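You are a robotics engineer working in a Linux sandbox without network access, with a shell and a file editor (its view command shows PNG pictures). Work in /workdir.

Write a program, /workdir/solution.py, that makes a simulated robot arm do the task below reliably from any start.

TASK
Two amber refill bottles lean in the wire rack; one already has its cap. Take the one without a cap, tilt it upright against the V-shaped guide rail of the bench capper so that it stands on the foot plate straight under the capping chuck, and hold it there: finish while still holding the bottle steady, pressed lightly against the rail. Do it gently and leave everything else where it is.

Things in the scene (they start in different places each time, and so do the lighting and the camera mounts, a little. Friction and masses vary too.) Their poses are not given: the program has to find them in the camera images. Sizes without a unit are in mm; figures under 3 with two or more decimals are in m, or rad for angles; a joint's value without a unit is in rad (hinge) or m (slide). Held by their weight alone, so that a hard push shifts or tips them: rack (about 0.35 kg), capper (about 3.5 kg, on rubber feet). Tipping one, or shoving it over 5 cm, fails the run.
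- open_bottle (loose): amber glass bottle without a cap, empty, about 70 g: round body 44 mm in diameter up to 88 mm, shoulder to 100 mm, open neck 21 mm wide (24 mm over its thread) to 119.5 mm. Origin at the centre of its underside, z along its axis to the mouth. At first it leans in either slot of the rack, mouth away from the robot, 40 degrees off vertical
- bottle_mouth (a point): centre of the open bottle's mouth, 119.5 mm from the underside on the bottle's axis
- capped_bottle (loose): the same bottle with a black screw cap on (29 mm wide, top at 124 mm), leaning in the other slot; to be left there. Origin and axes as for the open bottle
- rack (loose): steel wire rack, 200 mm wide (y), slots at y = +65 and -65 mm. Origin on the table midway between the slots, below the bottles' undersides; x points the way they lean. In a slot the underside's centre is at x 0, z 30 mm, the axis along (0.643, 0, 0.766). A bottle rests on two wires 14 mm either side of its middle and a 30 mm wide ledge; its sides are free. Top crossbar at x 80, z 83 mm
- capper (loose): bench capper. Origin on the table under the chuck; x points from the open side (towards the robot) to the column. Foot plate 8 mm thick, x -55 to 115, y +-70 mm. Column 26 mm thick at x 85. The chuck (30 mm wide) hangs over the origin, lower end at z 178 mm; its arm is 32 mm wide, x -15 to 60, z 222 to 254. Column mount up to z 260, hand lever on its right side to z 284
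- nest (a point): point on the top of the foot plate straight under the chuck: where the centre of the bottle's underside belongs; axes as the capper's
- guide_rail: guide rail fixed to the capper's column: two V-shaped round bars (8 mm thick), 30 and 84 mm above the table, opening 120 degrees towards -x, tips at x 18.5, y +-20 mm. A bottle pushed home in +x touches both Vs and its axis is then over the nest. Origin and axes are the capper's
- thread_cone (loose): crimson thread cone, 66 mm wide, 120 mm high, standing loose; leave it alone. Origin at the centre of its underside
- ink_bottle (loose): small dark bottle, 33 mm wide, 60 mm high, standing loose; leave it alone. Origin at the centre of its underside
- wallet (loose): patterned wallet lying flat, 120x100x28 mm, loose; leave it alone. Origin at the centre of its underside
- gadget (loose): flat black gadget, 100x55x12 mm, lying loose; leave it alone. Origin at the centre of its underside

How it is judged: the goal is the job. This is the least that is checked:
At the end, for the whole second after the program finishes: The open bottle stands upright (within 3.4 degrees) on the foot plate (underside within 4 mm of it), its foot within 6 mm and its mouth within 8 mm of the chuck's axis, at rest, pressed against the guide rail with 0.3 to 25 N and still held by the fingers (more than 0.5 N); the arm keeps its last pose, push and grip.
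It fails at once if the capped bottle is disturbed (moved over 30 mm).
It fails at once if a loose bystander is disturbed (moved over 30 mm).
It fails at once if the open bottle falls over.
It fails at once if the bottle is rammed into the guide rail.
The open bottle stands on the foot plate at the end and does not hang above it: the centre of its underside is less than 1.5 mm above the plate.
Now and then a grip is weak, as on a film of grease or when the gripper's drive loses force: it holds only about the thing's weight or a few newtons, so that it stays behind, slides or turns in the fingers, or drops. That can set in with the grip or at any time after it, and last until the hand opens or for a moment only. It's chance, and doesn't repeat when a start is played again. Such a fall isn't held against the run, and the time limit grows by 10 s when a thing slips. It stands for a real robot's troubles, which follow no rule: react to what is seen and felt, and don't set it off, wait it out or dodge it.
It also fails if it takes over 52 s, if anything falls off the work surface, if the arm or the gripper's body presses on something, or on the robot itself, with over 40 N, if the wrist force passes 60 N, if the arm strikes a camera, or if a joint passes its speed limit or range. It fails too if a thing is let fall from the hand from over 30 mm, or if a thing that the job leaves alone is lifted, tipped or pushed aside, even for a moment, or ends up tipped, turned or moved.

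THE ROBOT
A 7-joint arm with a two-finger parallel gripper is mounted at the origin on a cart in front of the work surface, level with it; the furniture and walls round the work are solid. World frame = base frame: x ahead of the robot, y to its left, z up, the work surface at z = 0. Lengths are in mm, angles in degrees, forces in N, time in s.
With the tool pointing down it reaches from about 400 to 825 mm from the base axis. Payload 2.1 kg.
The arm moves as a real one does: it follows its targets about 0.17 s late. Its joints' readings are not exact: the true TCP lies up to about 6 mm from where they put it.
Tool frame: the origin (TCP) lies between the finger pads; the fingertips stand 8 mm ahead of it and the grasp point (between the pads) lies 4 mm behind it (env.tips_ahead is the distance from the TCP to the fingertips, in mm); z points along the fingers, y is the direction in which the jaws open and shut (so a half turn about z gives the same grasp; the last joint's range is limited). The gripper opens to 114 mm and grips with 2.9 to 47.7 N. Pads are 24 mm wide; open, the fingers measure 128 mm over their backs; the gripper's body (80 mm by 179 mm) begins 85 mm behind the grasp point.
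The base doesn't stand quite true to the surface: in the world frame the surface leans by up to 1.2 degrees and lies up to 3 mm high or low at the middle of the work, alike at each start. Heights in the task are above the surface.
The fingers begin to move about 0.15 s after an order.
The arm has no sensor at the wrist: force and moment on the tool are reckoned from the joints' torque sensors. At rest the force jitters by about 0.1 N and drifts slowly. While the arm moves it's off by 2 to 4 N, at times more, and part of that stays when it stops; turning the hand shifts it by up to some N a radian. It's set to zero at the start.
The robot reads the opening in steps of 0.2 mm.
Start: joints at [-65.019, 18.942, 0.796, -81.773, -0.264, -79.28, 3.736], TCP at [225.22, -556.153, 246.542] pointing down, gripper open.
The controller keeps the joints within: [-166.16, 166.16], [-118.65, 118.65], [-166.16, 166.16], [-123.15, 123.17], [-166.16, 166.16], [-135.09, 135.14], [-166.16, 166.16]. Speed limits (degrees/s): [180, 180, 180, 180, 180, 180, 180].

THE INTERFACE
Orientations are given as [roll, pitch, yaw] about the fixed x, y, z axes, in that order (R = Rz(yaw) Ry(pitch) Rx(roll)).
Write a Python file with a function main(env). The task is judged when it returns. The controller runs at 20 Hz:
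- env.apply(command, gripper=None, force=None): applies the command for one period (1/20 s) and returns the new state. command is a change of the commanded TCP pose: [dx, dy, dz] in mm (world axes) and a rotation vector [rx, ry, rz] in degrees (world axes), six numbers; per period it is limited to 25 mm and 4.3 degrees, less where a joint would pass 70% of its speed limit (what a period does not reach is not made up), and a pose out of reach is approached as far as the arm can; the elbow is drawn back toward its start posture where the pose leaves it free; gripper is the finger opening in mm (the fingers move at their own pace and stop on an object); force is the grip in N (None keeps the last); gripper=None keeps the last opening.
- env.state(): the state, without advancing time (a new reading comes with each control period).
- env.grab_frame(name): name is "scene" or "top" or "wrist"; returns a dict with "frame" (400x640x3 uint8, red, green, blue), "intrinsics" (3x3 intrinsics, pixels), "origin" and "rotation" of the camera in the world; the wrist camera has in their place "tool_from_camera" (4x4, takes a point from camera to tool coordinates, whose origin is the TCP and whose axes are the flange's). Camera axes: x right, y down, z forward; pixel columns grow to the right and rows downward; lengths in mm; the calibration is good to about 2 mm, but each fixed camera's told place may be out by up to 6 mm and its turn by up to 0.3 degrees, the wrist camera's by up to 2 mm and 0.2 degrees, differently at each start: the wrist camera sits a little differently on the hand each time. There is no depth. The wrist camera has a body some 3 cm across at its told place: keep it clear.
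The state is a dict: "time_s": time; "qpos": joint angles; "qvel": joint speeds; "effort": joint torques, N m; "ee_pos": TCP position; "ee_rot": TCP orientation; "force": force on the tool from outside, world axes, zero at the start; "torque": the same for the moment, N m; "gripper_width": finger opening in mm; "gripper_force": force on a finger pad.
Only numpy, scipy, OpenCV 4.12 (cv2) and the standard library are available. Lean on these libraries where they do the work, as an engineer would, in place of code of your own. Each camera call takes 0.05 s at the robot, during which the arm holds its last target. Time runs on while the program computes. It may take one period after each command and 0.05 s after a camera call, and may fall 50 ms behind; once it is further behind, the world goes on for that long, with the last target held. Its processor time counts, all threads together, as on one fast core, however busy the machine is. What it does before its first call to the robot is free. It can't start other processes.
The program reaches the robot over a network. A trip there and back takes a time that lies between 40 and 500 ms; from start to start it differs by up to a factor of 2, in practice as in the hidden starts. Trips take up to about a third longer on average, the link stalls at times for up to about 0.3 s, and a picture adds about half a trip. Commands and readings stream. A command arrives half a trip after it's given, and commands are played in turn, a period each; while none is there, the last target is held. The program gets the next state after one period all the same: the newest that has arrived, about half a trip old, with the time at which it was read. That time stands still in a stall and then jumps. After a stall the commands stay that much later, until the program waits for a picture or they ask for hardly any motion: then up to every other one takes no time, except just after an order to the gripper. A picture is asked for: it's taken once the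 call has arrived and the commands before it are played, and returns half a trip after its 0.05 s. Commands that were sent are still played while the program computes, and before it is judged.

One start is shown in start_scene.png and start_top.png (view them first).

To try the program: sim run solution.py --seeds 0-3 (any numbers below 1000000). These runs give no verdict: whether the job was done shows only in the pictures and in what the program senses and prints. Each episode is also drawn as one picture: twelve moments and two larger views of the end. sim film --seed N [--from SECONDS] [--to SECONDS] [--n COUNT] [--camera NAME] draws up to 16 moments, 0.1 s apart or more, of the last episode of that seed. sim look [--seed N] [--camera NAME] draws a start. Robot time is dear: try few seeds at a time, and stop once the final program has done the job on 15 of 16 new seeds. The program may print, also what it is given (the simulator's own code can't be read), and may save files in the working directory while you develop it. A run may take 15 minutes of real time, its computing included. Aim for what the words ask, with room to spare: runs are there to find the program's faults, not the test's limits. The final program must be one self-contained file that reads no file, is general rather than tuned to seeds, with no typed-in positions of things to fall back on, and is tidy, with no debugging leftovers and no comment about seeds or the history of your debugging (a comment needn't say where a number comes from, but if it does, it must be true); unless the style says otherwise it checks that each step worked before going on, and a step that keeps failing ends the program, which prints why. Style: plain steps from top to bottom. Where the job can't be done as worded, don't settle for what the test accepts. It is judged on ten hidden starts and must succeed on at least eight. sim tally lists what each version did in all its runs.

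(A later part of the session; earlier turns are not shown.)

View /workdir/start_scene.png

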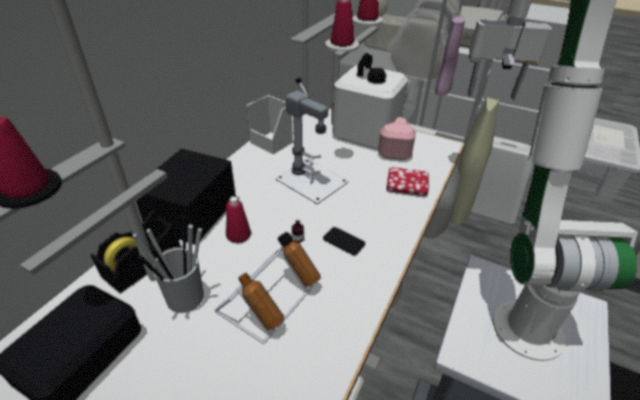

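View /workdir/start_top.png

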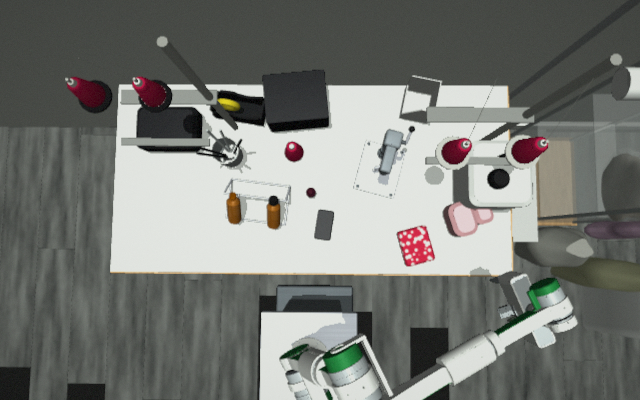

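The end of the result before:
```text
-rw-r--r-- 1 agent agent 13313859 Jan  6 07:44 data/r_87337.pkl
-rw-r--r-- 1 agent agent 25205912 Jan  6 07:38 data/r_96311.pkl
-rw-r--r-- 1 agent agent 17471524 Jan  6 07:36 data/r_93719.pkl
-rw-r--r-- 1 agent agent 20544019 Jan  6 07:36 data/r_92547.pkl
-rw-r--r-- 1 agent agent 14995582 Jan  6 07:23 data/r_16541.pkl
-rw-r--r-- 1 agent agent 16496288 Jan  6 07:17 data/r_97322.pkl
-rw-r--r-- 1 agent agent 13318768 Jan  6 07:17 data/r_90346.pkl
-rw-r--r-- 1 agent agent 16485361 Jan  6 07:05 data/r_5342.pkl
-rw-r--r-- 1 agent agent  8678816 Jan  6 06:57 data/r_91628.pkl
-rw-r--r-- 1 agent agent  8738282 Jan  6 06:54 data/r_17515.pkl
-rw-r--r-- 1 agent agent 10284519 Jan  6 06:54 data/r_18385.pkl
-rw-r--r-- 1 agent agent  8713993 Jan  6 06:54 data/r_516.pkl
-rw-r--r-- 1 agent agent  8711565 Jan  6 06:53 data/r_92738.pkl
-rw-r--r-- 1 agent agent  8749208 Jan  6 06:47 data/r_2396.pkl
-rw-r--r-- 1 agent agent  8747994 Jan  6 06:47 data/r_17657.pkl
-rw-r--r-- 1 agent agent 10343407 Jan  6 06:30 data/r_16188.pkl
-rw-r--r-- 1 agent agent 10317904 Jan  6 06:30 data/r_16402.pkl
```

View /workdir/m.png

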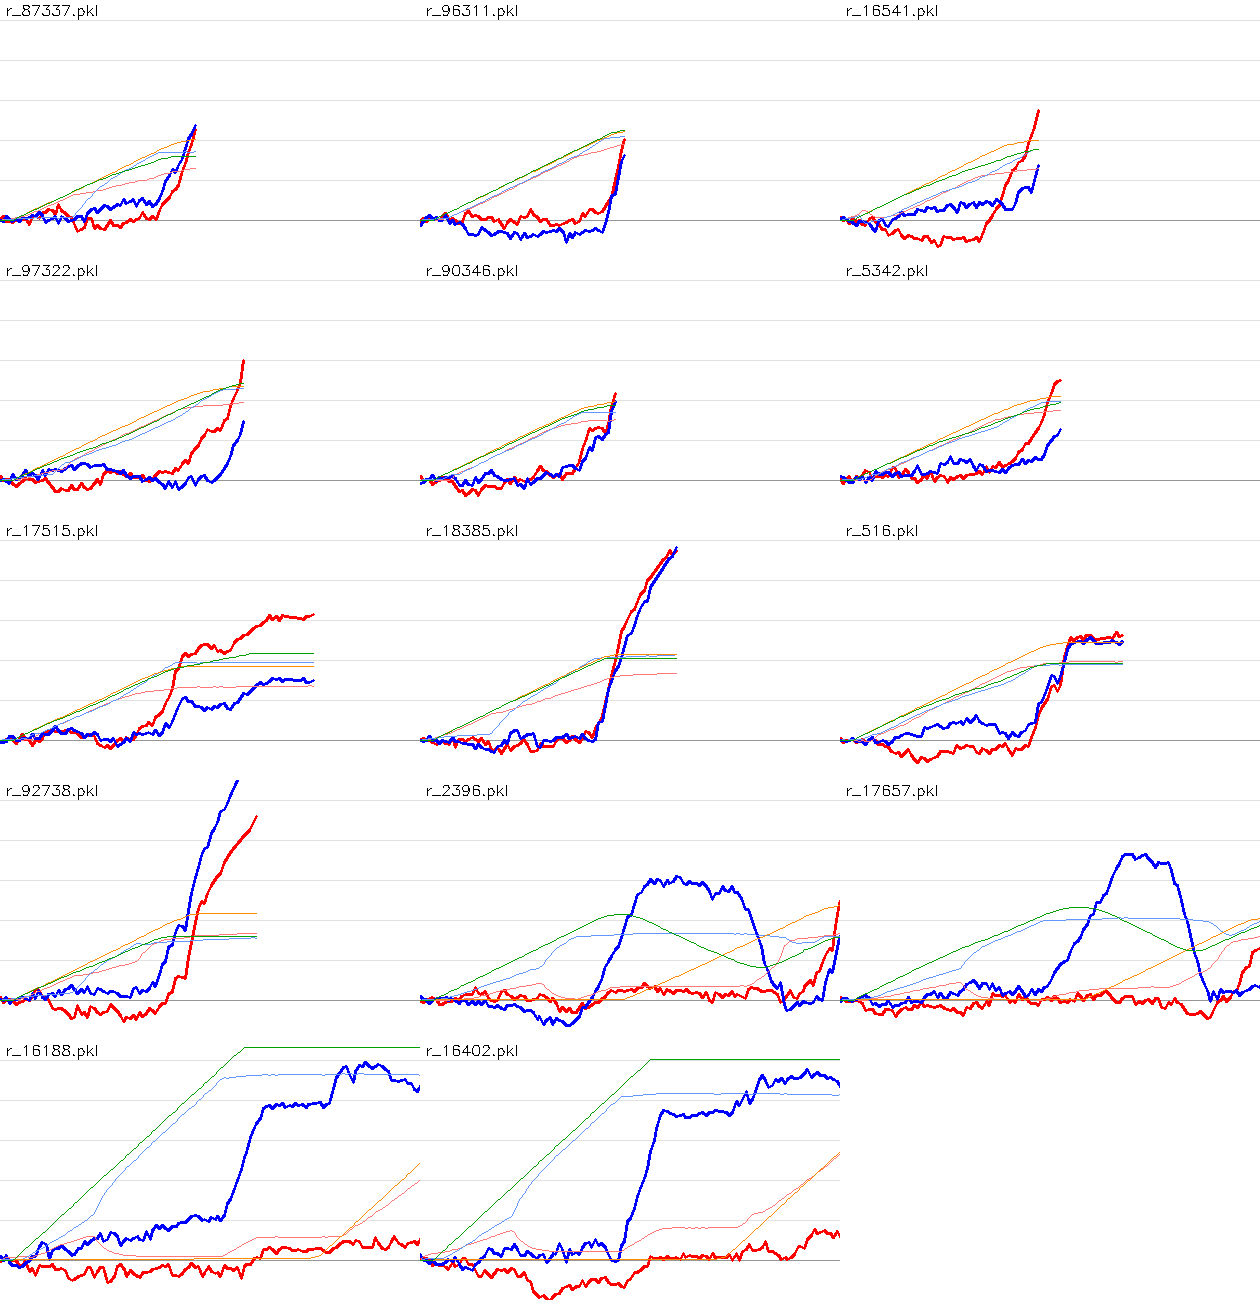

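```bash
cd /workdir && sed -e 's/W,H=420,260/W,H=1260,360/; s/t\*65/t*90/; s/range(-2,11,2)/range(-2,17,2)/' -e 's/^while len(ims).*//' -e "s/^cv2.imwrite.*/cv2.imwrite('m.png',np.vstack(ims))/" dev/seat.py > dev/seat2.py; python3 -m dev.seat2 data/r_16188.pkl data/r_16402.pkl data/r_2396.pkl data/r_17657.pkl
```

View /workdir/m.png

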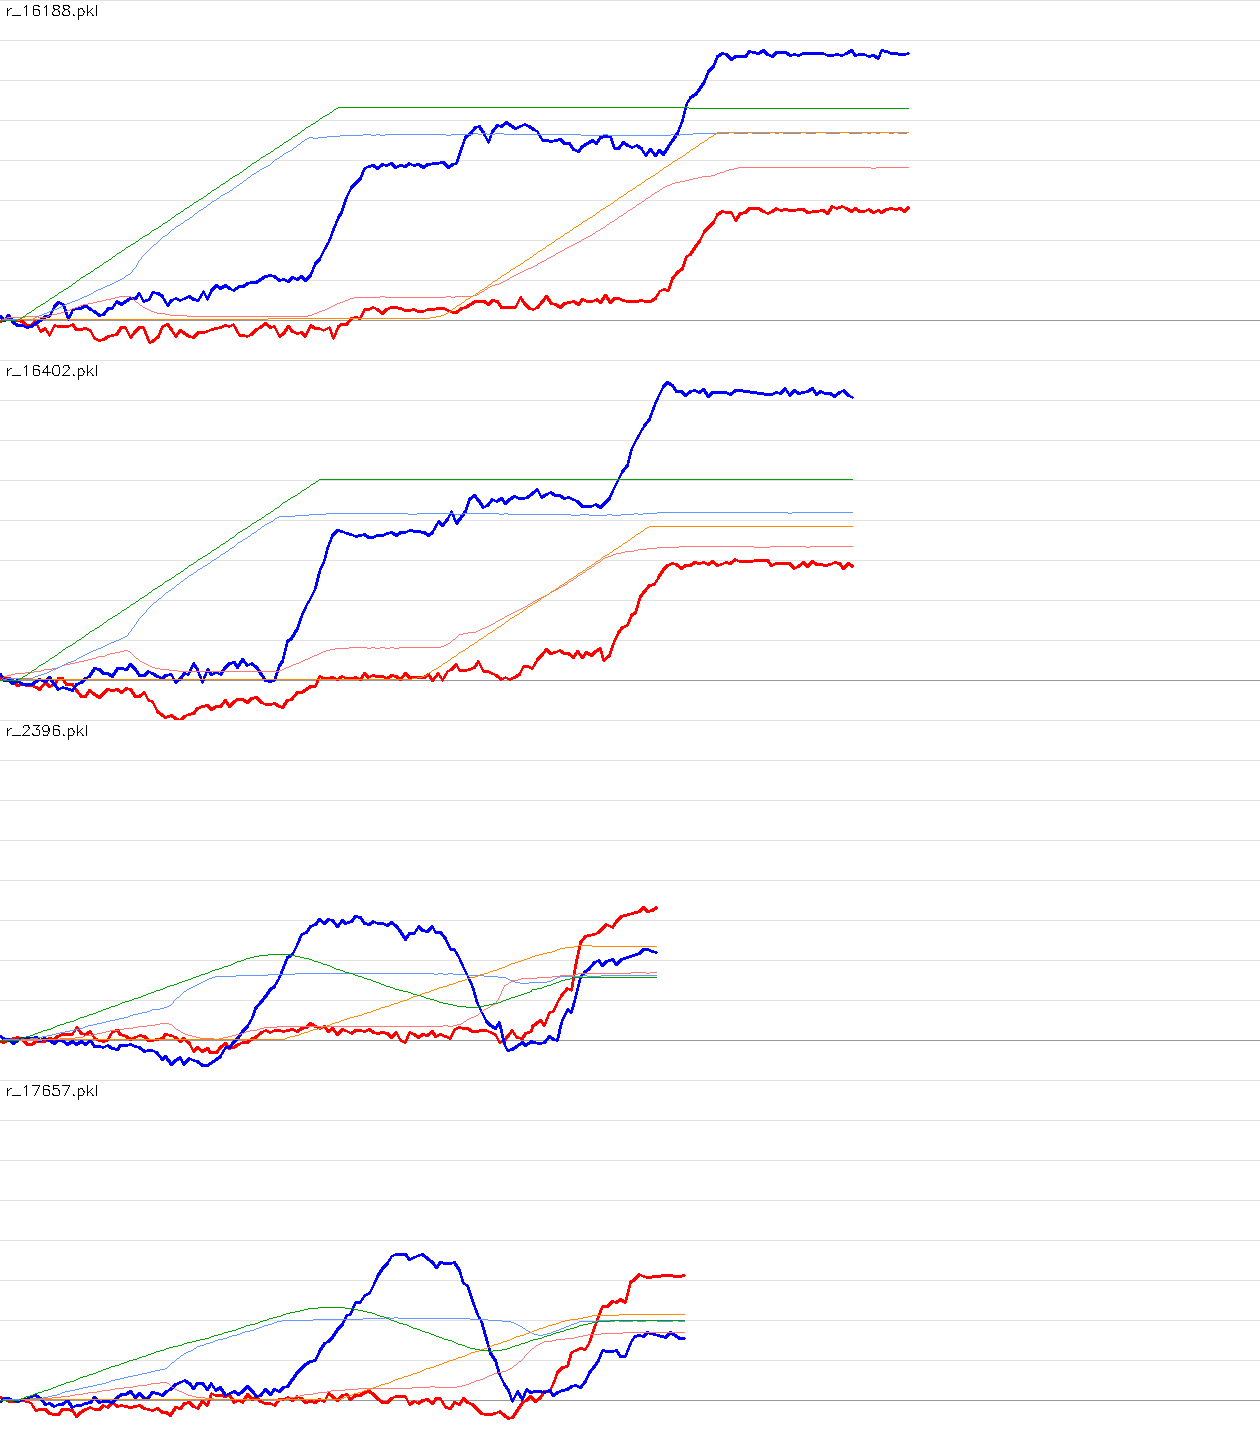

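```bash
cd /workdir && python3 - <<'EOF'
s=open('solution.py').read()
def rep(a,b):
    global s
    assert s.count(a)==1,a
    s=s.replace(a,b)
rep("RAIL_PUSH = 4.0\n","RAIL_PUSH = 3.0\nFRICTION = 0.3\n")
rep('''        """Creep along each direction until it meets its push; False if that takes too much travel.
''','''        """Creep along each direction until it meets its push; False if that takes too much travel.
''')
rep('''    def press(self, directions''','''    def pushes(self, directions, zero):
        """The push along each direction, less what friction at the other contact may add to it."""
        felt = directions @ (zero - self.state["force"])
        return felt - FRICTION * (felt.sum() - felt)

    def press(self, directions''')
rep('''shortfall = 1 + directions @ (self.state["force"] - zero) / pushes''','''shortfall = 1 - self.pushes(directions, zero) / pushes''')
rep('''on_plate, on_rail = directions @ (zero - robot.state["force"])''','''on_plate, on_rail = robot.pushes(directions, zero)''')
rep('''if -1.2 < x < 2.5 and abs(y) < 2.5 and height < 0.8 and tilt < 2 and 3 < on_rail < 15 and on_plate > 1.5:''',
    '''if np.hypot(x, y) < 3 and height < 1.5 and tilt < 2 and 2 < on_rail < 15 and on_plate > 1.5:''')
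open('solution.py','w').write(s)
EOF
for s in 204 205 206 207; do sim run solution.py --seeds $s > /tmp/v$s.log 2>&1 & done; wait; cat /tmp/v20[4-7].log
```

```text
seed 204: ran (24.52 s, 0.07 s of it while the program computed)
  peaks (forces smoothed over 0.04 s; joint_speed as a share of its limit): {'wrist_N': 6.15, 'joint_speed': 0.59}
  printed:
    Done, holding the bottle against the rail: foot at x 0.2, y 0.0, z -1.2 mm from the nest, tilt 0.2 degrees, 4.9 N on the rail, 2.6 N on the plate.
seed 204 drawn, picture: /workdir/pics/film_31_204.png
1 run
seed 205: ran (25.68 s, 0.1 s of it while the program computed)
  peaks (forces smoothed over 0.04 s; joint_speed as a share of its limit): {'wrist_N': 8.8, 'joint_speed': 0.54}
  printed:
    Attempt 1, at 10.8 s: the gripper has lost force.
    Done, holding the bottle against the rail: foot at x 0.1, y -0.0, z -1.5 mm from the nest, tilt 0.0 degrees, 5.7 N on the rail, 2.6 N on the plate.
seed 205 drawn, picture: /workdir/pics/film_32_205.png
1 run
seed 206: ran (23.77 s, 0.12 s of it while the program computed)
  peaks (forces smoothed over 0.04 s; joint_speed as a share of its limit): {'wrist_N': 8.21, 'joint_speed': 0.43}
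  printed:
    Done, holding the bottle against the rail: foot at x -1.2, y -0.1, z 1.4 mm from the nest, tilt 0.4 degrees, 3.6 N on the rail, 4.6 N on the plate.
seed 206 drawn, picture: /workdir/pics/film_33_206.png
1 run
seed 207: ran (23.12 s, 0.11 s of it while the program computed)
  peaks (forces smoothed over 0.04 s; joint_speed as a share of its limit): {'wrist_N': 10.12, 'joint_speed': 0.44}
  printed:
    Done, holding the bottle against the rail: foot at x 0.2, y 0.4, z 0.5 mm from the nest, tilt 0.1 degrees, 4.6 N on the rail, 5.2 N on the plate.
seed 207 drawn, picture: /workdir/pics/film_30_207.png
1 run
```

```bash
cd /workdir && cat solution.py dev/rec.py > dev/try.py; sim run dev/try.py --seeds 206; f=$(ls -t data/r_*.pkl | head -1); python3 -m dev.seat2 $f; cp m.png m1.png; python3 - <<EOF
import pickle,cv2,numpy as np,solution as S
log,fr=pickle.load(open("$f","rb"))
ims=[]
for k in (3,-1):
    n,name,pic,st=fr[k]
    v=S.View(pic,S.pose_from_rpy(st["ee_pos"],st["ee_rot"]))
    ims.append(pic["frame"][:,:,::-1].copy())
v=S.View(fr[-1][2],S.pose_from_rpy(fr[-1][3]["ee_pos"],fr[-1][3]["ee_rot"]))
for sat in (0.25,0.36,0.16):
    o=S.amber_outlines(v,sat)[0]
    b,sh=S.fit_bottle(v,o,S.NEST_HOLD.moved(v.hand),15.,15.)
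    print(sat,b.foot.round(2),b.axis.round(3),sh)
    if sat==.25:
        cv2.drawContours(ims[1],[o],-1,(0,255,0),1)
a=cv2.imread("m1.png")
c=cv2.resize(ims[1][150:400,260:480],None,fx=2.8,fy=2.8,interpolation=cv2.INTER_CUBIC)
out=np.full((360+700,1260,3),255,np.uint8);out[:360]=a;out[360:,:c.shape[1]]=c;out[360:760,620:1260]=fr[-1][2]["frame"][:,:,::-1]
cv2.imwrite("m.png",out)
EOF
```

View /workdir/m.png

```text
seed 206: ran (22.76 s, 0.1 s of it while the program computed)
  peaks (forces smoothed over 0.04 s; joint_speed as a share of its limit): {'wrist_N': 8.35, 'joint_speed': 0.43}
  printed:
    Done, holding the bottle against the rail: foot at x 0.2, y 0.2, z -0.6 mm from the nest, tilt 0.3 degrees, 3.6 N on the rail, 3.3 N on the plate.
    log 21.4 data/r_3523.pkl [0.1, 0.3, 4.0, 7.4, 9.3, 10.2, 11.6, 14.7, 16.4, 17.9, 20.6, 20.8, 20.9, 21.1, 21.2, 21.4]
seed 206 drawn, picture: /workdir/pics/film_34_206.png
1 run
0.25 [ 604.82 -226.41   13.06] [-0.003 -0.     1.   ] 0.9894736842105263
0.36 [ 604.82 -226.41   13.06] [-0.003 -0.     1.   ] 0.9894736842105263
0.16 [ 604.82 -226.41   13.06] [-0.003 -0.     1.   ] 0.9894736842105263
```

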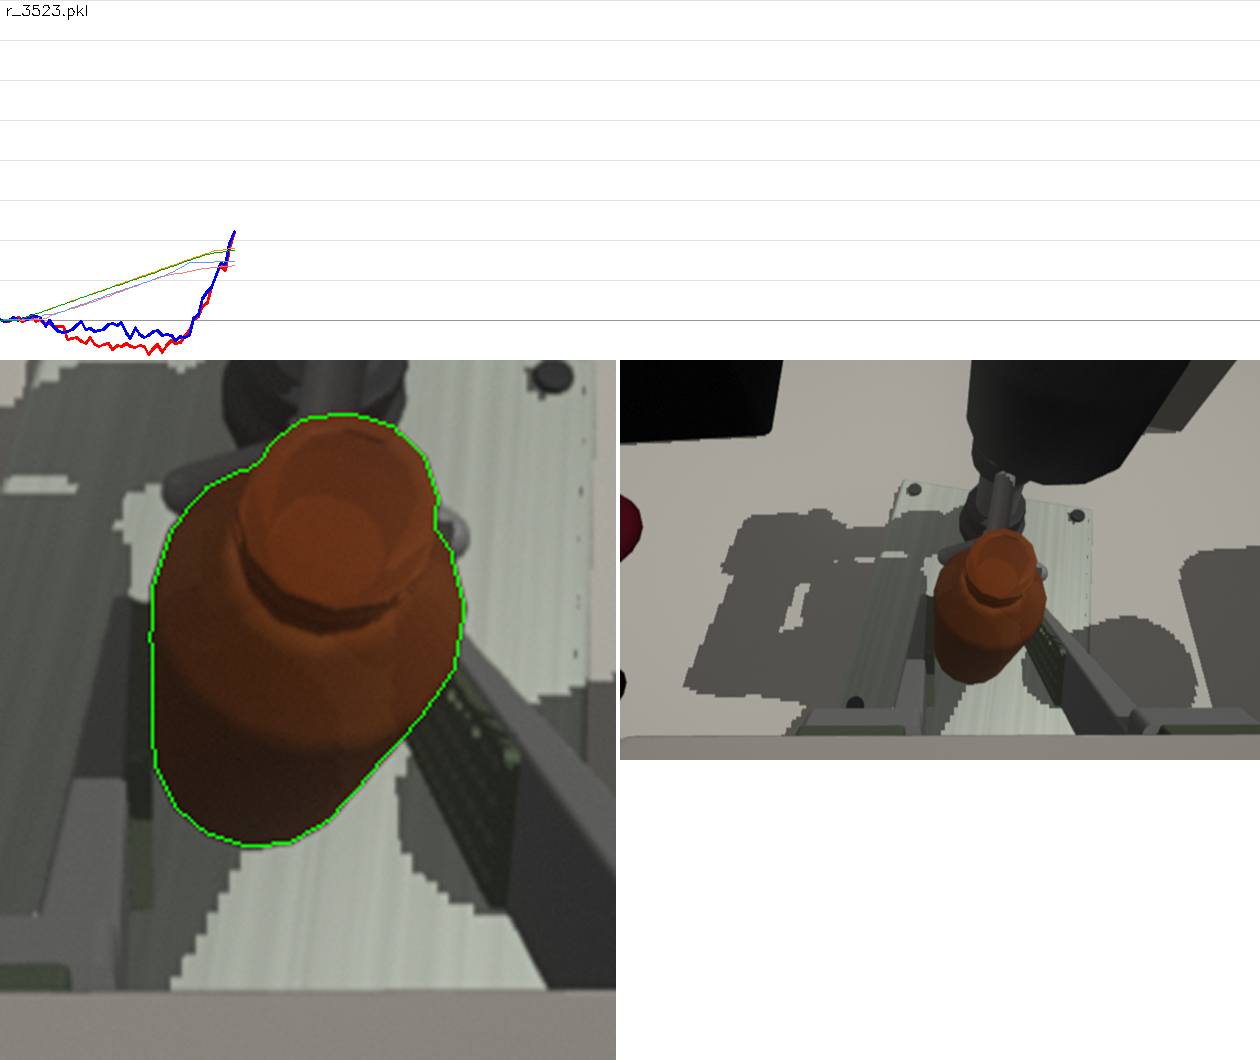

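```bash
cd /workdir && python3 - <<'EOF'
import cv2,numpy as np
a,b=[cv2.imread(f'pics/film_{n}_206.png')[675:,:600] for n in (33,34)]
c=[cv2.resize(i[90:400,230:510],None,fx=2.2,fy=2.2,interpolation=cv2.INTER_CUBIC) for i in (a,b)]
g=[cv2.cvtColor(i,cv2.COLOR_BGR2GRAY) for i in c]
m=cv2.merge([g[0],g[1],g[1]]);m=cv2.convertScaleAbs(m,alpha=1.8)
d=cv2.convertScaleAbs(cv2.absdiff(c[0],c[1]),alpha=4)
cv2.imwrite('m.png',np.vstack([np.hstack(c),np.hstack([m,d])]))
EOF
python3 - <<'EOF'
import pickle,cv2,numpy as np,solution as S
np.set_printoptions(precision=2,suppress=True)
for f in ("data/r_3523.pkl","data/r_87337.pkl"):
    log,fr=pickle.load(open(f,"rb"))
    V=[S.View(p,S.pose_from_rpy(st["ee_pos"],st["ee_rot"])) for n,name,p,st in fr]
    cap=S.find_capper(V[0]);cap=S.measure_capper(V[2],cap,8.0,np.array([1,1,3]),3);print(f,cap[:3,3],cap[:3,2]*57.3)
    held=S.NEST_HOLD
    for k in range(7,len(V)):
        v=V[k]
        b=S.measure_bottle(v,[held.moved(v.hand)],15.,15.);held=b.seen_from(v.hand)
        px=[S.find_screw(v,s,9) for s in S.transform(cap,S.SCREWS)]
        c=S.measure_capper(v,cap,2.0,0.3,2)
        if c is not None and k<10: cap=c
        l=b.seen_from(c if c is not None else cap)
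        print(k,[p is not None for p in px],None if c is None else c[:3,3],'held',held.foot,held.axis*57.3,'rel',l.foot-[0,0,8])
EOF
```

View /workdir/m.png

```text
data/r_3523.pkl [ 603.69 -227.24    3.18] [-0.02  0.04 57.3 ]
7 [True, False, True, True] [ 604.87 -226.34    4.27] held [-29.46   0.29  33.45] [ 37.1   -0.21 -43.66] rel [-83.19  -0.84  84.08]
8 [True, True, True, True] [ 604.91 -226.59    4.95] held [-29.43   0.21  33.61] [ 37.08  -0.15 -43.68] rel [-21.91   0.18  18.36]
9 [True, False, True, True] [ 605.17 -226.55    4.9 ] held [-29.41   0.08  33.48] [ 37.05  -0.08 -43.71] rel [-3.27 -0.25  3.07]
10 [True, False, True, True] [ 604.59 -226.65    5.63] held [-29.29   0.17  33.6 ] [ 36.91  -0.17 -43.82] rel [ 0.2   0.24 -0.65]
11 [True, False, True, True] [ 604.6  -226.63    5.65] held [-29.38   0.12  33.66] [ 36.94  -0.13 -43.8 ] rel [ 0.15  0.27 -0.77]
12 [True, False, True, True] [ 604.55 -226.6     5.62] held [-29.36   0.11  33.68] [ 36.93  -0.12 -43.81] rel [ 0.23  0.26 -0.75]
13 [True, False, True, True] [ 604.57 -226.61    5.64] held [-29.32   0.18  33.63] [ 36.92  -0.17 -43.82] rel [ 0.24  0.19 -0.69]
14 [True, False, True, True] [ 604.56 -226.59    5.62] held [-29.24   0.13  33.52] [ 36.91  -0.16 -43.83] rel [ 0.23  0.23 -0.55]
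15 [True, False, True, True] [ 604.56 -226.56    5.63] held [-29.24   0.16  33.52] [ 36.89  -0.17 -43.84] rel [ 0.23  0.18 -0.57]
data/r_87337.pkl [ 646.28 -159.09    1.48] [-0.15  0.36 57.3 ]
7 [True, False, True, True] [ 647.84 -157.78    2.02] held [-27.99   0.76  31.47] [ 36.82  -0.05 -43.91] rel [-83.92  -1.83  84.08]
8 [True, True, True, True] [ 648.09 -157.9     2.33] held [-28.01   0.71  31.56] [ 36.78  -0.04 -43.93] rel [-21.9    0.6   19.69]
9 [False, False, True, True] [ 648.05 -157.92    2.49] held [-28.03   0.76  31.72] [ 36.79  -0.03 -43.93] rel [-2.58  0.08  2.48]
10 [True, False, True, True] [ 649.1  -157.89    1.24] held [-28.02   0.77  31.5 ] [ 36.83  -0.08 -43.9 ] rel [-1.18 -0.58  0.45]
11 [True, False, True, True] [ 649.04 -157.88    1.27] held [-28.08   0.74  31.55] [ 36.85  -0.06 -43.88] rel [-1.14 -0.58  0.33]
12 [True, False, True, True] [ 648.98 -157.84    1.36] held [-28.05   0.71  31.52] [ 36.83  -0.03 -43.89] rel [-1.08 -0.56  0.28]
13 [True, False, True, True] [ 648.99 -157.84    1.37] held [-27.94   0.76  31.4 ] [ 36.8   -0.09 -43.92] rel [-1.06 -0.61  0.43]
14 [True, False, True, True] [ 649.04 -157.87    1.28] held [-27.95   0.78  31.38] [ 36.81  -0.1  -43.92] rel [-1.14 -0.62  0.52]
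15 [True, False, True, True] [ 648.99 -157.85    1.38] held [-27.95   0.78  31.4 ] [ 36.8   -0.11 -43.92] rel [-1.06 -0.62  0.42]
16 [True, False, True, True] [ 649.04 -157.88    1.28] held [-28.     0.79  31.48] [ 36.82  -0.1  -43.91] rel [-1.11 -0.6   0.41]
```

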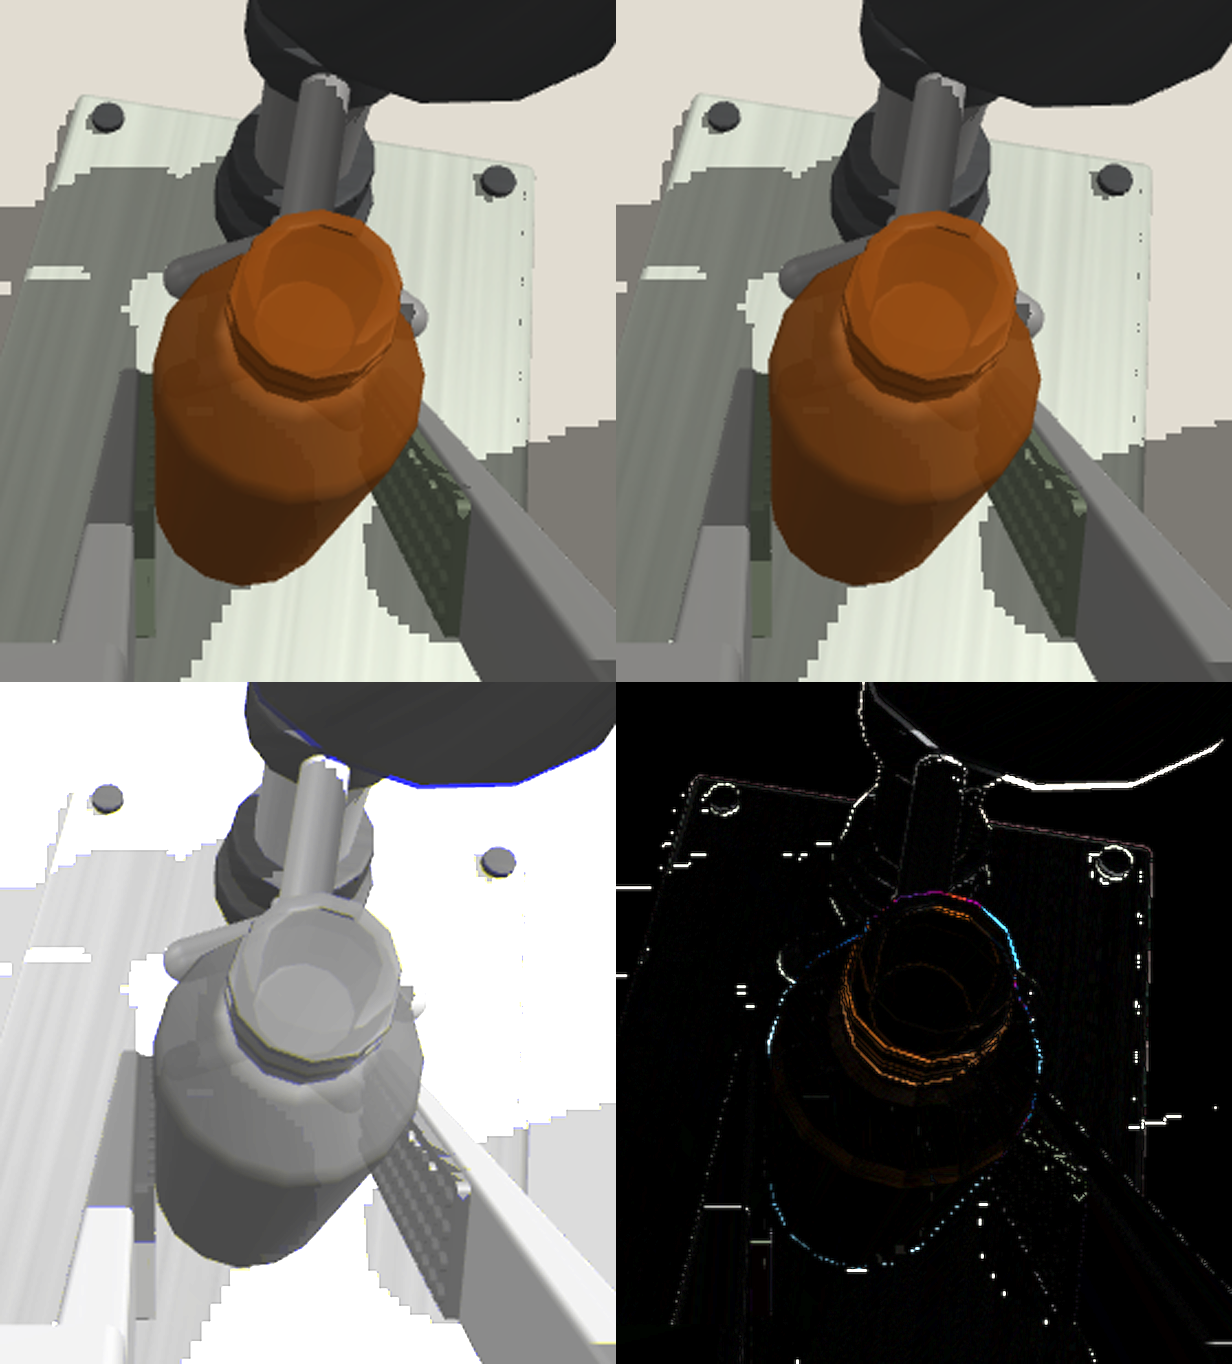

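```bash
cd /workdir && python3 - <<'EOF'
s=open('solution.py').read()
def rep(a,b):
    global s
    assert s.count(a)==1,a
    s=s.replace(a,b)
rep("travel=7.0","travel=9.0")
rep('''        if np.hypot(x, y) < 3 and height < 1.5 and tilt < 2 and 2 < on_rail < 15 and on_plate > 1.5:''',
    '''        # The forces prove contact; the picture, good to about 2 mm, shows that it is in the right place.
        if 2 < on_rail < 15 and on_plate > 1.5 and np.hypot(x, y) < 3 and height < 2.5 and tilt < 2:''')
open('solution.py','w').write(s)
EOF
for s in 210 211 212 213; do sim run solution.py --seeds $s > /tmp/v$s.log 2>&1 & done; wait; cat /tmp/v21[0-3].log | grep -v '^1 run\|printed'
```

```text
seed 210: ran (23.35 s, 0.17 s of it while the program computed)
  peaks (forces smoothed over 0.04 s; joint_speed as a share of its limit): {'wrist_N': 8.64, 'joint_speed': 0.55}
    Done, holding the bottle against the rail: foot at x -0.4, y -0.1, z -1.1 mm from the nest, tilt 0.4 degrees, 5.3 N on the rail, 3.1 N on the plate.
seed 210 drawn, picture: /workdir/pics/film_38_210.png
seed 211: ran (23.3 s, 0.13 s of it while the program computed)
  peaks (forces smoothed over 0.04 s; joint_speed as a share of its limit): {'wrist_N': 7.28, 'joint_speed': 0.54}
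    Done, holding the bottle against the rail: foot at x -0.3, y 0.0, z 0.1 mm from the nest, tilt 0.1 degrees, 4.3 N on the rail, 3.6 N on the plate.
seed 211 drawn, picture: /workdir/pics/film_37_211.png
seed 212: ran (24.42 s, 0.07 s of it while the program computed)
  peaks (forces smoothed over 0.04 s; joint_speed as a share of its limit): {'wrist_N': 7.51, 'joint_speed': 0.45}
    Done, holding the bottle against the rail: foot at x -0.6, y -0.3, z 0.5 mm from the nest, tilt 0.3 degrees, 3.3 N on the rail, 4.0 N on the plate.
seed 212 drawn, picture: /workdir/pics/film_36_212.png
seed 213: ran (25.71 s, 0.07 s of it while the program computed)
  peaks (forces smoothed over 0.04 s; joint_speed as a share of its limit): {'wrist_N': 13.33, 'joint_speed': 0.57}
    Done, holding the bottle against the rail: foot at x 0.4, y 0.1, z -0.3 mm from the nest, tilt 0.1 degrees, 9.6 N on the rail, 2.6 N on the plate.
seed 213 drawn, picture: /workdir/pics/film_35_213.png
```

```bash
cd /workdir && for s in 214 215 216 217; do sim run solution.py --seeds $s > /tmp/v$s.log 2>&1 & done; wait; cat /tmp/v21[4-7].log | grep -v '^1 run\|printed'; sim tally | tail -n 1
```

View /workdir/pics/film_35_213.png

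```text
seed 214: ran (23.95 s, 0.2 s of it while the program computed)
  peaks (forces smoothed over 0.04 s; joint_speed as a share of its limit): {'wrist_N': 8.76, 'joint_speed': 0.5}
    Done, holding the bottle against the rail: foot at x 0.1, y 0.5, z 0.0 mm from the nest, tilt 0.2 degrees, 3.5 N on the rail, 5.6 N on the plate.
seed 214 drawn, picture: /workdir/pics/film_41_214.png
seed 215: ran (24.48 s, 0.24 s of it while the program computed)
  peaks (forces smoothed over 0.04 s; joint_speed as a share of its limit): {'wrist_N': 7.4, 'joint_speed': 0.4}
    Done, holding the bottle against the rail: foot at x 0.5, y -0.8, z -0.1 mm from the nest, tilt 0.2 degrees, 4.0 N on the rail, 4.3 N on the plate.
seed 215 drawn, picture: /workdir/pics/film_40_215.png
seed 216: ran (25.93 s, 0.11 s of it while the program computed)
  peaks (forces smoothed over 0.04 s; joint_speed as a share of its limit): {'wrist_N': 7.12, 'joint_speed': 0.57}
    Done, holding the bottle against the rail: foot at x 0.3, y -0.2, z -1.2 mm from the nest, tilt 0.2 degrees, 4.7 N on the rail, 2.7 N on the plate.
seed 216 drawn, picture: /workdir/pics/film_42_216.png
seed 217: ran (25.68 s, 0.23 s of it while the program computed)
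  peaks (forces smoothed over 0.04 s; joint_speed as a share of its limit): {'wrist_N': 11.34, 'joint_speed': 0.51}
    Done, holding the bottle against the rail: foot at x -0.3, y -0.6, z 0.4 mm from the nest, tilt 0.2 degrees, 9.1 N on the rail, 2.9 N on the plate.
seed 217 drawn, picture: /workdir/pics/film_39_217.png
version 22, solution.py as it stands: 8 runs, on seeds 210-217; peak wrist force 13 N, highest fall 0 mm, largest shift of a thing to be left alone 0 mm
```

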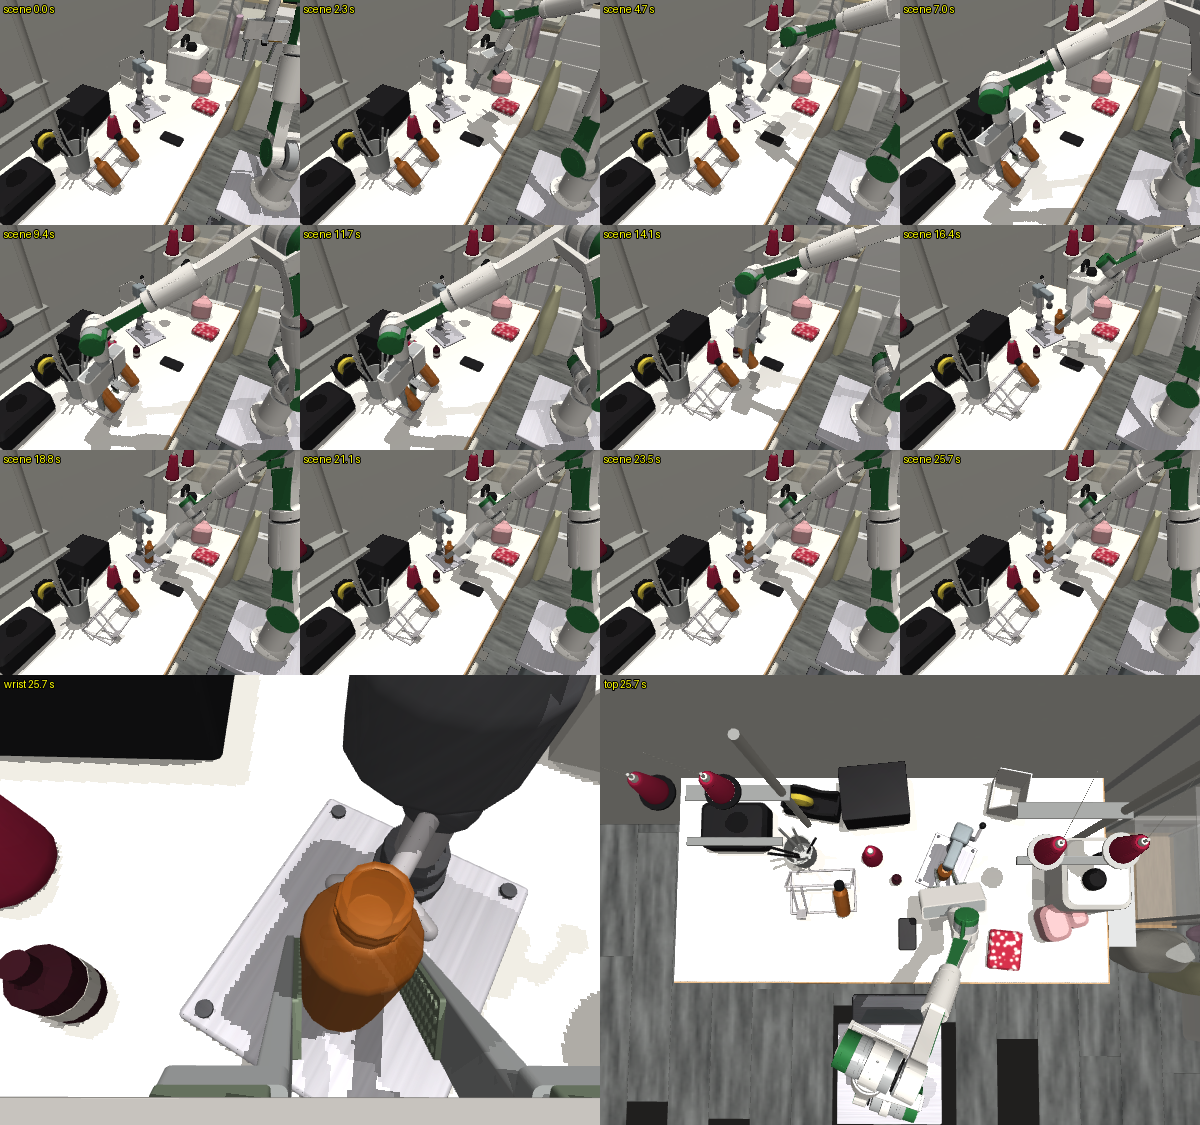

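```bash
cd /workdir && for s in 218 219 220 221; do sim run solution.py --seeds $s > /tmp/v$s.log 2>&1 & done; wait; cat /tmp/v21[89].log /tmp/v22[01].log | grep -v '^1 run\|printed'; sim tally | tail -n 1
```

```text
seed 218: ran (24.06 s, 0.12 s of it while the program computed)
  peaks (forces smoothed over 0.04 s; joint_speed as a share of its limit): {'wrist_N': 7.45, 'joint_speed': 0.54}
    Done, holding the bottle against the rail: foot at x 0.7, y 0.2, z -0.4 mm from the nest, tilt 0.1 degrees, 4.2 N on the rail, 4.0 N on the plate.
seed 218 drawn, picture: /workdir/pics/film_45_218.png
seed 219: ran (24.02 s, 0.07 s of it while the program computed)
  peaks (forces smoothed over 0.04 s; joint_speed as a share of its limit): {'wrist_N': 8.15, 'joint_speed': 0.52}
    Done, holding the bottle against the rail: foot at x 0.4, y -0.2, z -0.6 mm from the nest, tilt 0.1 degrees, 5.1 N on the rail, 2.8 N on the plate.
seed 219 drawn, picture: /workdir/pics/film_43_219.png
seed 220: ran (25.52 s, 0.1 s of it while the program computed)
  peaks (forces smoothed over 0.04 s; joint_speed as a share of its limit): {'wrist_N': 8.05, 'joint_speed': 0.45}
    Done, holding the bottle against the rail: foot at x 0.6, y 0.0, z -0.9 mm from the nest, tilt 0.1 degrees, 3.0 N on the rail, 5.4 N on the plate.
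seed 220 drawn, picture: /workdir/pics/film_46_220.png
seed 221: ran (24.91 s, 0.12 s of it while the program computed)
  peaks (forces smoothed over 0.04 s; joint_speed as a share of its limit): {'wrist_N': 8.35, 'joint_speed': 0.54}
    Done, holding the bottle against the rail: foot at x 0.2, y -0.1, z -0.6 mm from the nest, tilt 0.2 degrees, 3.3 N on the rail, 6.0 N on the plate.
seed 221 drawn, picture: /workdir/pics/film_44_221.png
version 22, solution.py as it stands: 12 runs, on seeds 210-221; peak wrist force 13 N, highest fall 0 mm, largest shift of a thing to be left alone 0 mm
```

```bash
cd /workdir && for s in 222 223 224 225; do sim run solution.py --seeds $s > /tmp/v$s.log 2>&1 & done; wait; cat /tmp/v22[2-5].log | grep -v '^1 run\|printed'; sim tally | tail -n 7
python3 - <<'EOF'
import cv2,glob,numpy as np
t=[]
for s in range(210,226):
    im=cv2.imread(sorted(glob.glob(f'pics/film_*_{s}.png'))[-1])
    w=cv2.resize(im[675:,:600][60:420,150:570],(210,180),interpolation=cv2.INTER_AREA)
    top=cv2.resize(im[675:,600:][110:290,160:440],(280,180),interpolation=cv2.INTER_AREA)
    c=np.hstack([w,top]);cv2.putText(c,str(s),(3,15),0,.55,(0,200,0),2);t.append(c)
t+= [t[0]*0]*2
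cv2.imwrite('m.png',np.vstack([np.hstack(t[i:i+3]) for i in range(0,18,3)]))
EOF
```

View /workdir/m.png

```text
seed 222: ran (25.41 s)
  peaks (forces smoothed over 0.04 s; joint_speed as a share of its limit): {'wrist_N': 11.36, 'joint_speed': 0.36}
    Done, holding the bottle against the rail: foot at x 0.4, y -0.2, z -0.6 mm from the nest, tilt 0.2 degrees, 6.0 N on the rail, 5.7 N on the plate.
seed 222 drawn, picture: /workdir/pics/film_50_222.png
seed 223: ran (32.97 s, 0.11 s of it while the program computed)
  peaks (forces smoothed over 0.04 s; joint_speed as a share of its limit): {'wrist_N': 6.76, 'joint_speed': 0.48}
    Attempt 1, at 18.2 s: the gripper has lost force.
    Done, holding the bottle against the rail: foot at x 0.4, y -0.1, z -1.0 mm from the nest, tilt 0.2 degrees, 4.9 N on the rail, 3.9 N on the plate.
seed 223 drawn, picture: /workdir/pics/film_49_223.png
seed 224: ran (24.67 s)
  peaks (forces smoothed over 0.04 s; joint_speed as a share of its limit): {'wrist_N': 13.33, 'joint_speed': 0.48}
    Done, holding the bottle against the rail: foot at x 0.5, y -0.3, z -0.7 mm from the nest, tilt 0.0 degrees, 3.3 N on the rail, 9.6 N on the plate.
seed 224 drawn, picture: /workdir/pics/film_48_224.png
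seed 225: ran (24.22 s, 0.06 s of it while the program computed)
  peaks (forces smoothed over 0.04 s; joint_speed as a share of its limit): {'wrist_N': 7.23, 'joint_speed': 0.52}
    Done, holding the bottle against the rail: foot at x 0.5, y -0.4, z -0.8 mm from the nest, tilt 0.1 degrees, 4.2 N on the rail, 4.3 N on the plate.
seed 225 drawn, picture: /workdir/pics/film_47_225.png
version 16, dev/f_drop.py: 1 runs, on seeds 11; peak wrist force 4 N, highest fall 47 mm, largest shift of a thing to be left alone 0 mm
version 17, dev/f_slide.py: 1 runs, on seeds 15; peak wrist force 7 N, highest fall 0 mm, largest shift of a thing to be left alone 0 mm
version 18, solution.py: 4 runs, on seeds 200-203; peak wrist force 12 N, highest fall 0 mm, largest shift of a thing to be left alone 0 mm
version 19, dev/try.py: 1 runs, on seeds 203; peak wrist force 7 N, highest fall 0 mm, largest shift of a thing to be left alone 0 mm
version 20, solution.py: 4 runs, on seeds 204-207; peak wrist force 10 N, highest fall 0 mm, largest shift of a thing to be left alone 0 mm
version 21, dev/try.py: 1 runs, on seeds 206; peak wrist force 8 N, highest fall 0 mm, largest shift of a thing to be left alone 0 mm
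version 22, solution.py as it stands: 16 runs, on seeds 210-225; peak wrist force 13 N, highest fall 0 mm, largest shift of a thing to be left alone 0 mm
```

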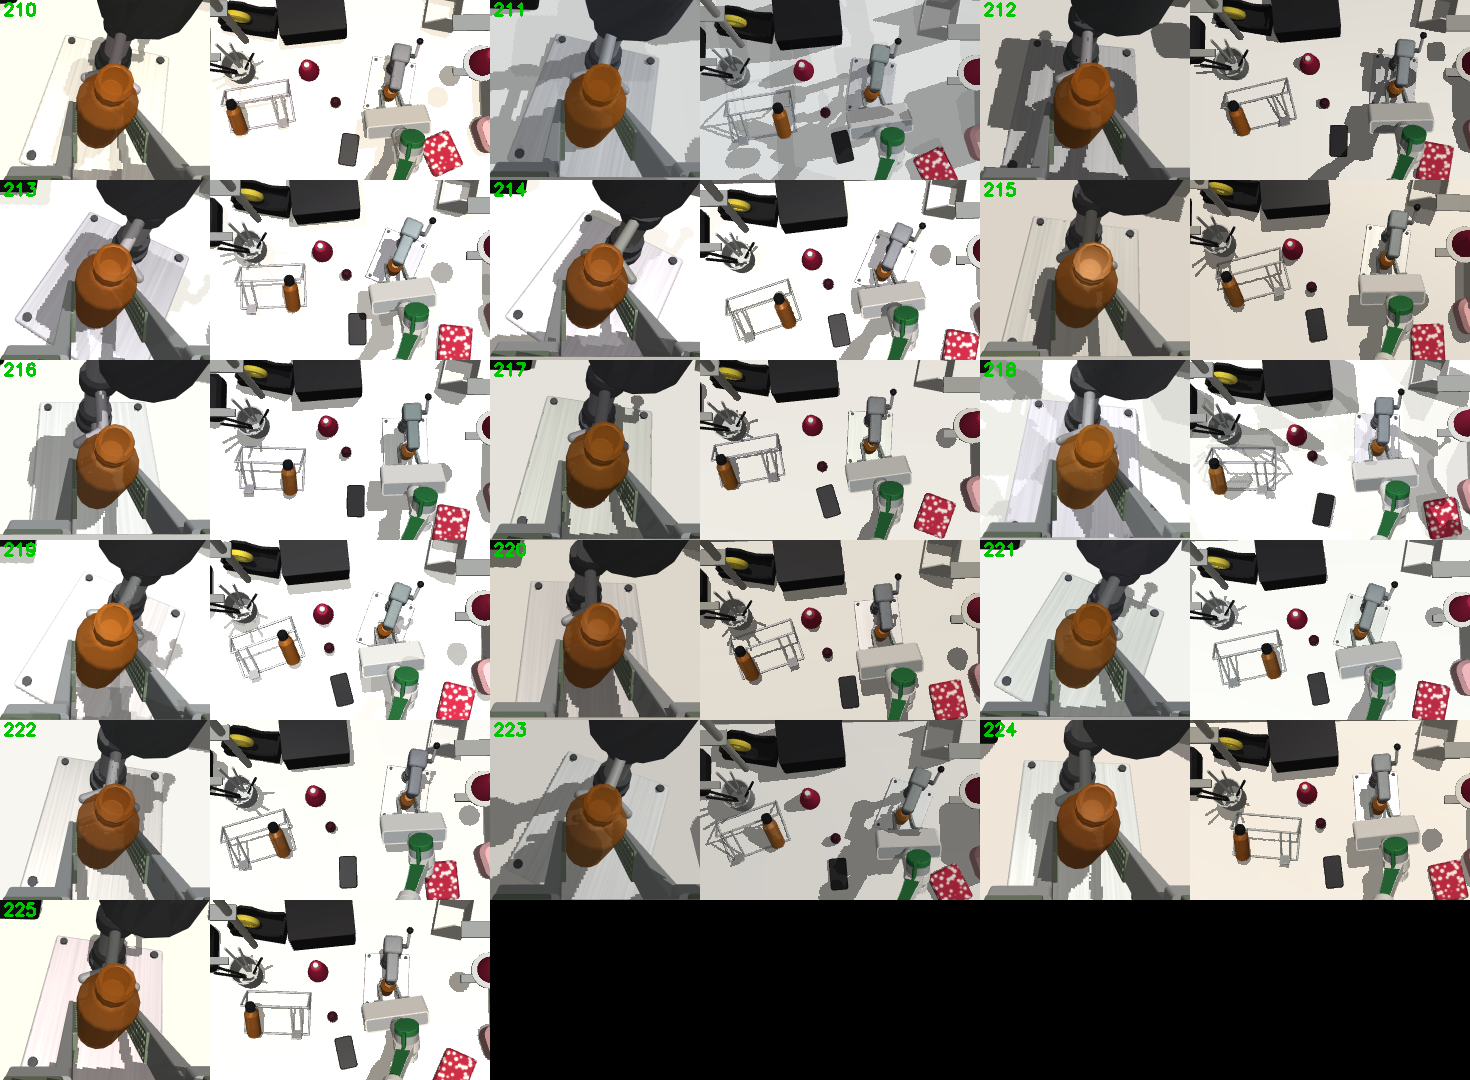

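View /workdir/pics/film_49_223.png

```bash
cd /workdir && grep -n -i "seed\|debug\|open(\|pickle\|imwrite" solution.py; grep -n "^import\|^from\|print(" solution.py; awk 'length>120' solution.py; sim tally
```

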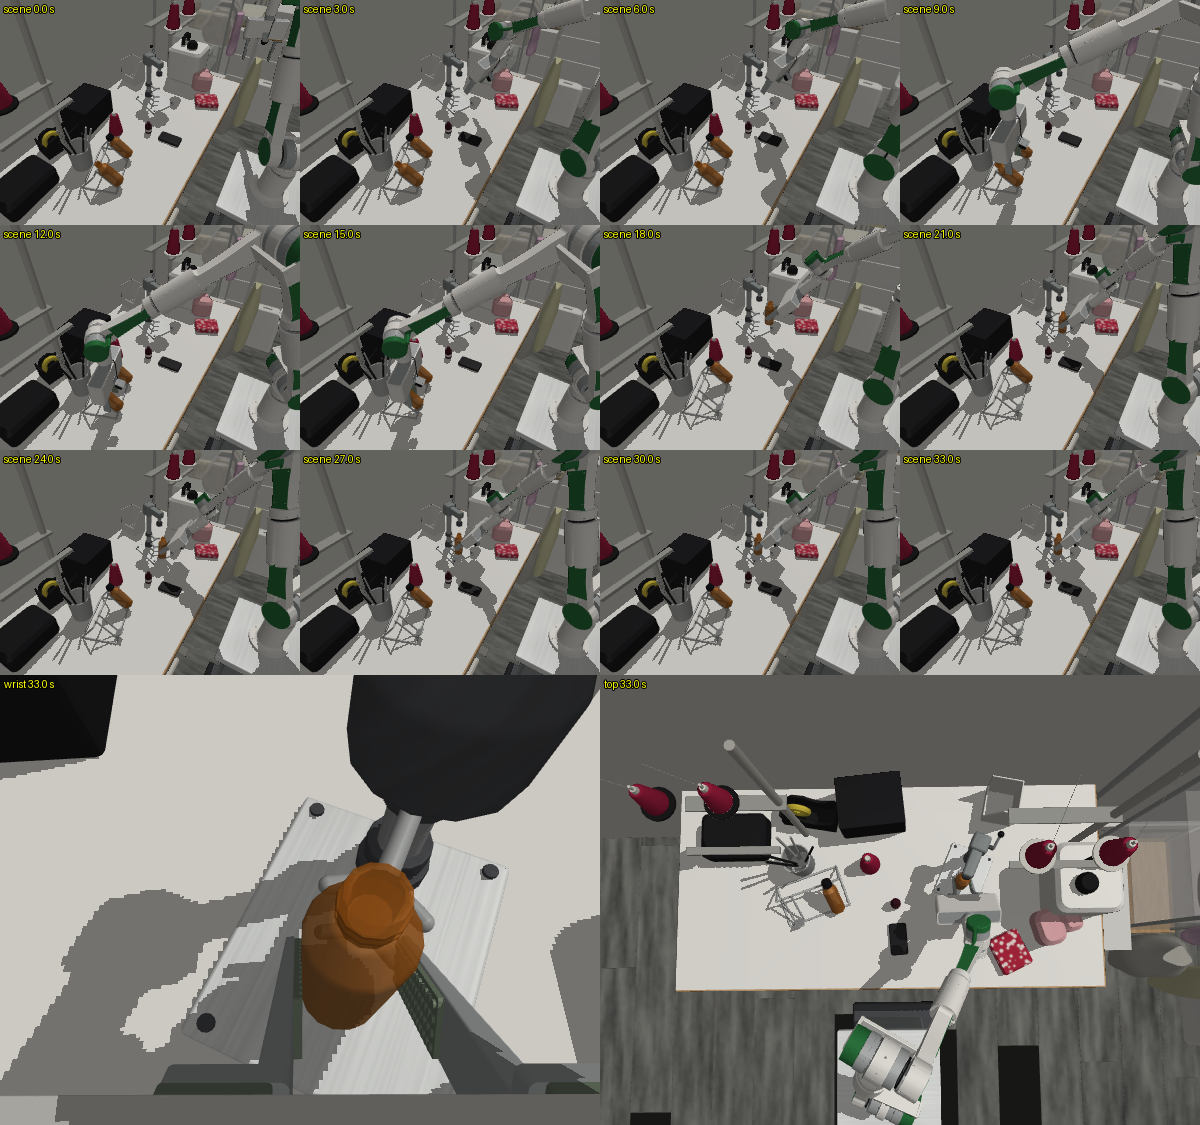

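```text
9:from dataclasses import dataclass
10:from itertools import combinations, permutations, product
11:from typing import NamedTuple
13:import cv2
14:import numpy as np
15:from scipy.optimize import least_squares
16:from scipy.signal import convolve
17:from scipy.spatial.transform import Rotation, Slerp
807:            print(f"Done, holding the bottle against the rail: {summary}.")
928:                print(f"Attempt {attempt}, at {robot.state['time_s']:.1f} s: {trouble}.")
932:        print(f"Stopped: {reason}.")
versions 1-10: 17 runs
version 11, dev/f_low.py: 1 runs, on seeds 12; peak wrist force 8 N, highest fall 0 mm, largest shift of a thing to be left alone 0 mm
version 12, dev/f_drop2.py: 1 runs, on seeds 14; peak wrist force 12 N, highest fall 52 mm, largest shift of a thing to be left alone 0 mm
version 13, dev/f_slide.py: 1 runs, on seeds 13; peak wrist force 8 N, highest fall 0 mm, largest shift of a thing to be left alone 0 mm
version 14, dev/f_drop.py: 1 runs, on seeds 11; peak wrist force 2 N, highest fall 64 mm, largest shift of a thing to be left alone 0 mm
version 15, dev/f_drop2.py: 1 runs, on seeds 14; peak wrist force 13 N, highest fall 70 mm, largest shift of a thing to be left alone 0 mm
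version 16, dev/f_drop.py: 1 runs, on seeds 11; peak wrist force 4 N, highest fall 47 mm, largest shift of a thing to be left alone 0 mm
version 17, dev/f_slide.py: 1 runs, on seeds 15; peak wrist force 7 N, highest fall 0 mm, largest shift of a thing to be left alone 0 mm
version 18, solution.py: 4 runs, on seeds 200-203; peak wrist force 12 N, highest fall 0 mm, largest shift of a thing to be left alone 0 mm
version 19, dev/try.py: 1 runs, on seeds 203; peak wrist force 7 N, highest fall 0 mm, largest shift of a thing to be left alone 0 mm
version 20, solution.py: 4 runs, on seeds 204-207; peak wrist force 10 N, highest fall 0 mm, largest shift of a thing to be left alone 0 mm
version 21, dev/try.py: 1 runs, on seeds 206; peak wrist force 8 N, highest fall 0 mm, largest shift of a thing to be left alone 0 mm
version 22, solution.py as it stands: 16 runs, on seeds 210-225; peak wrist force 13 N, highest fall 0 mm, largest shift of a thing to be left alone 0 mm
```

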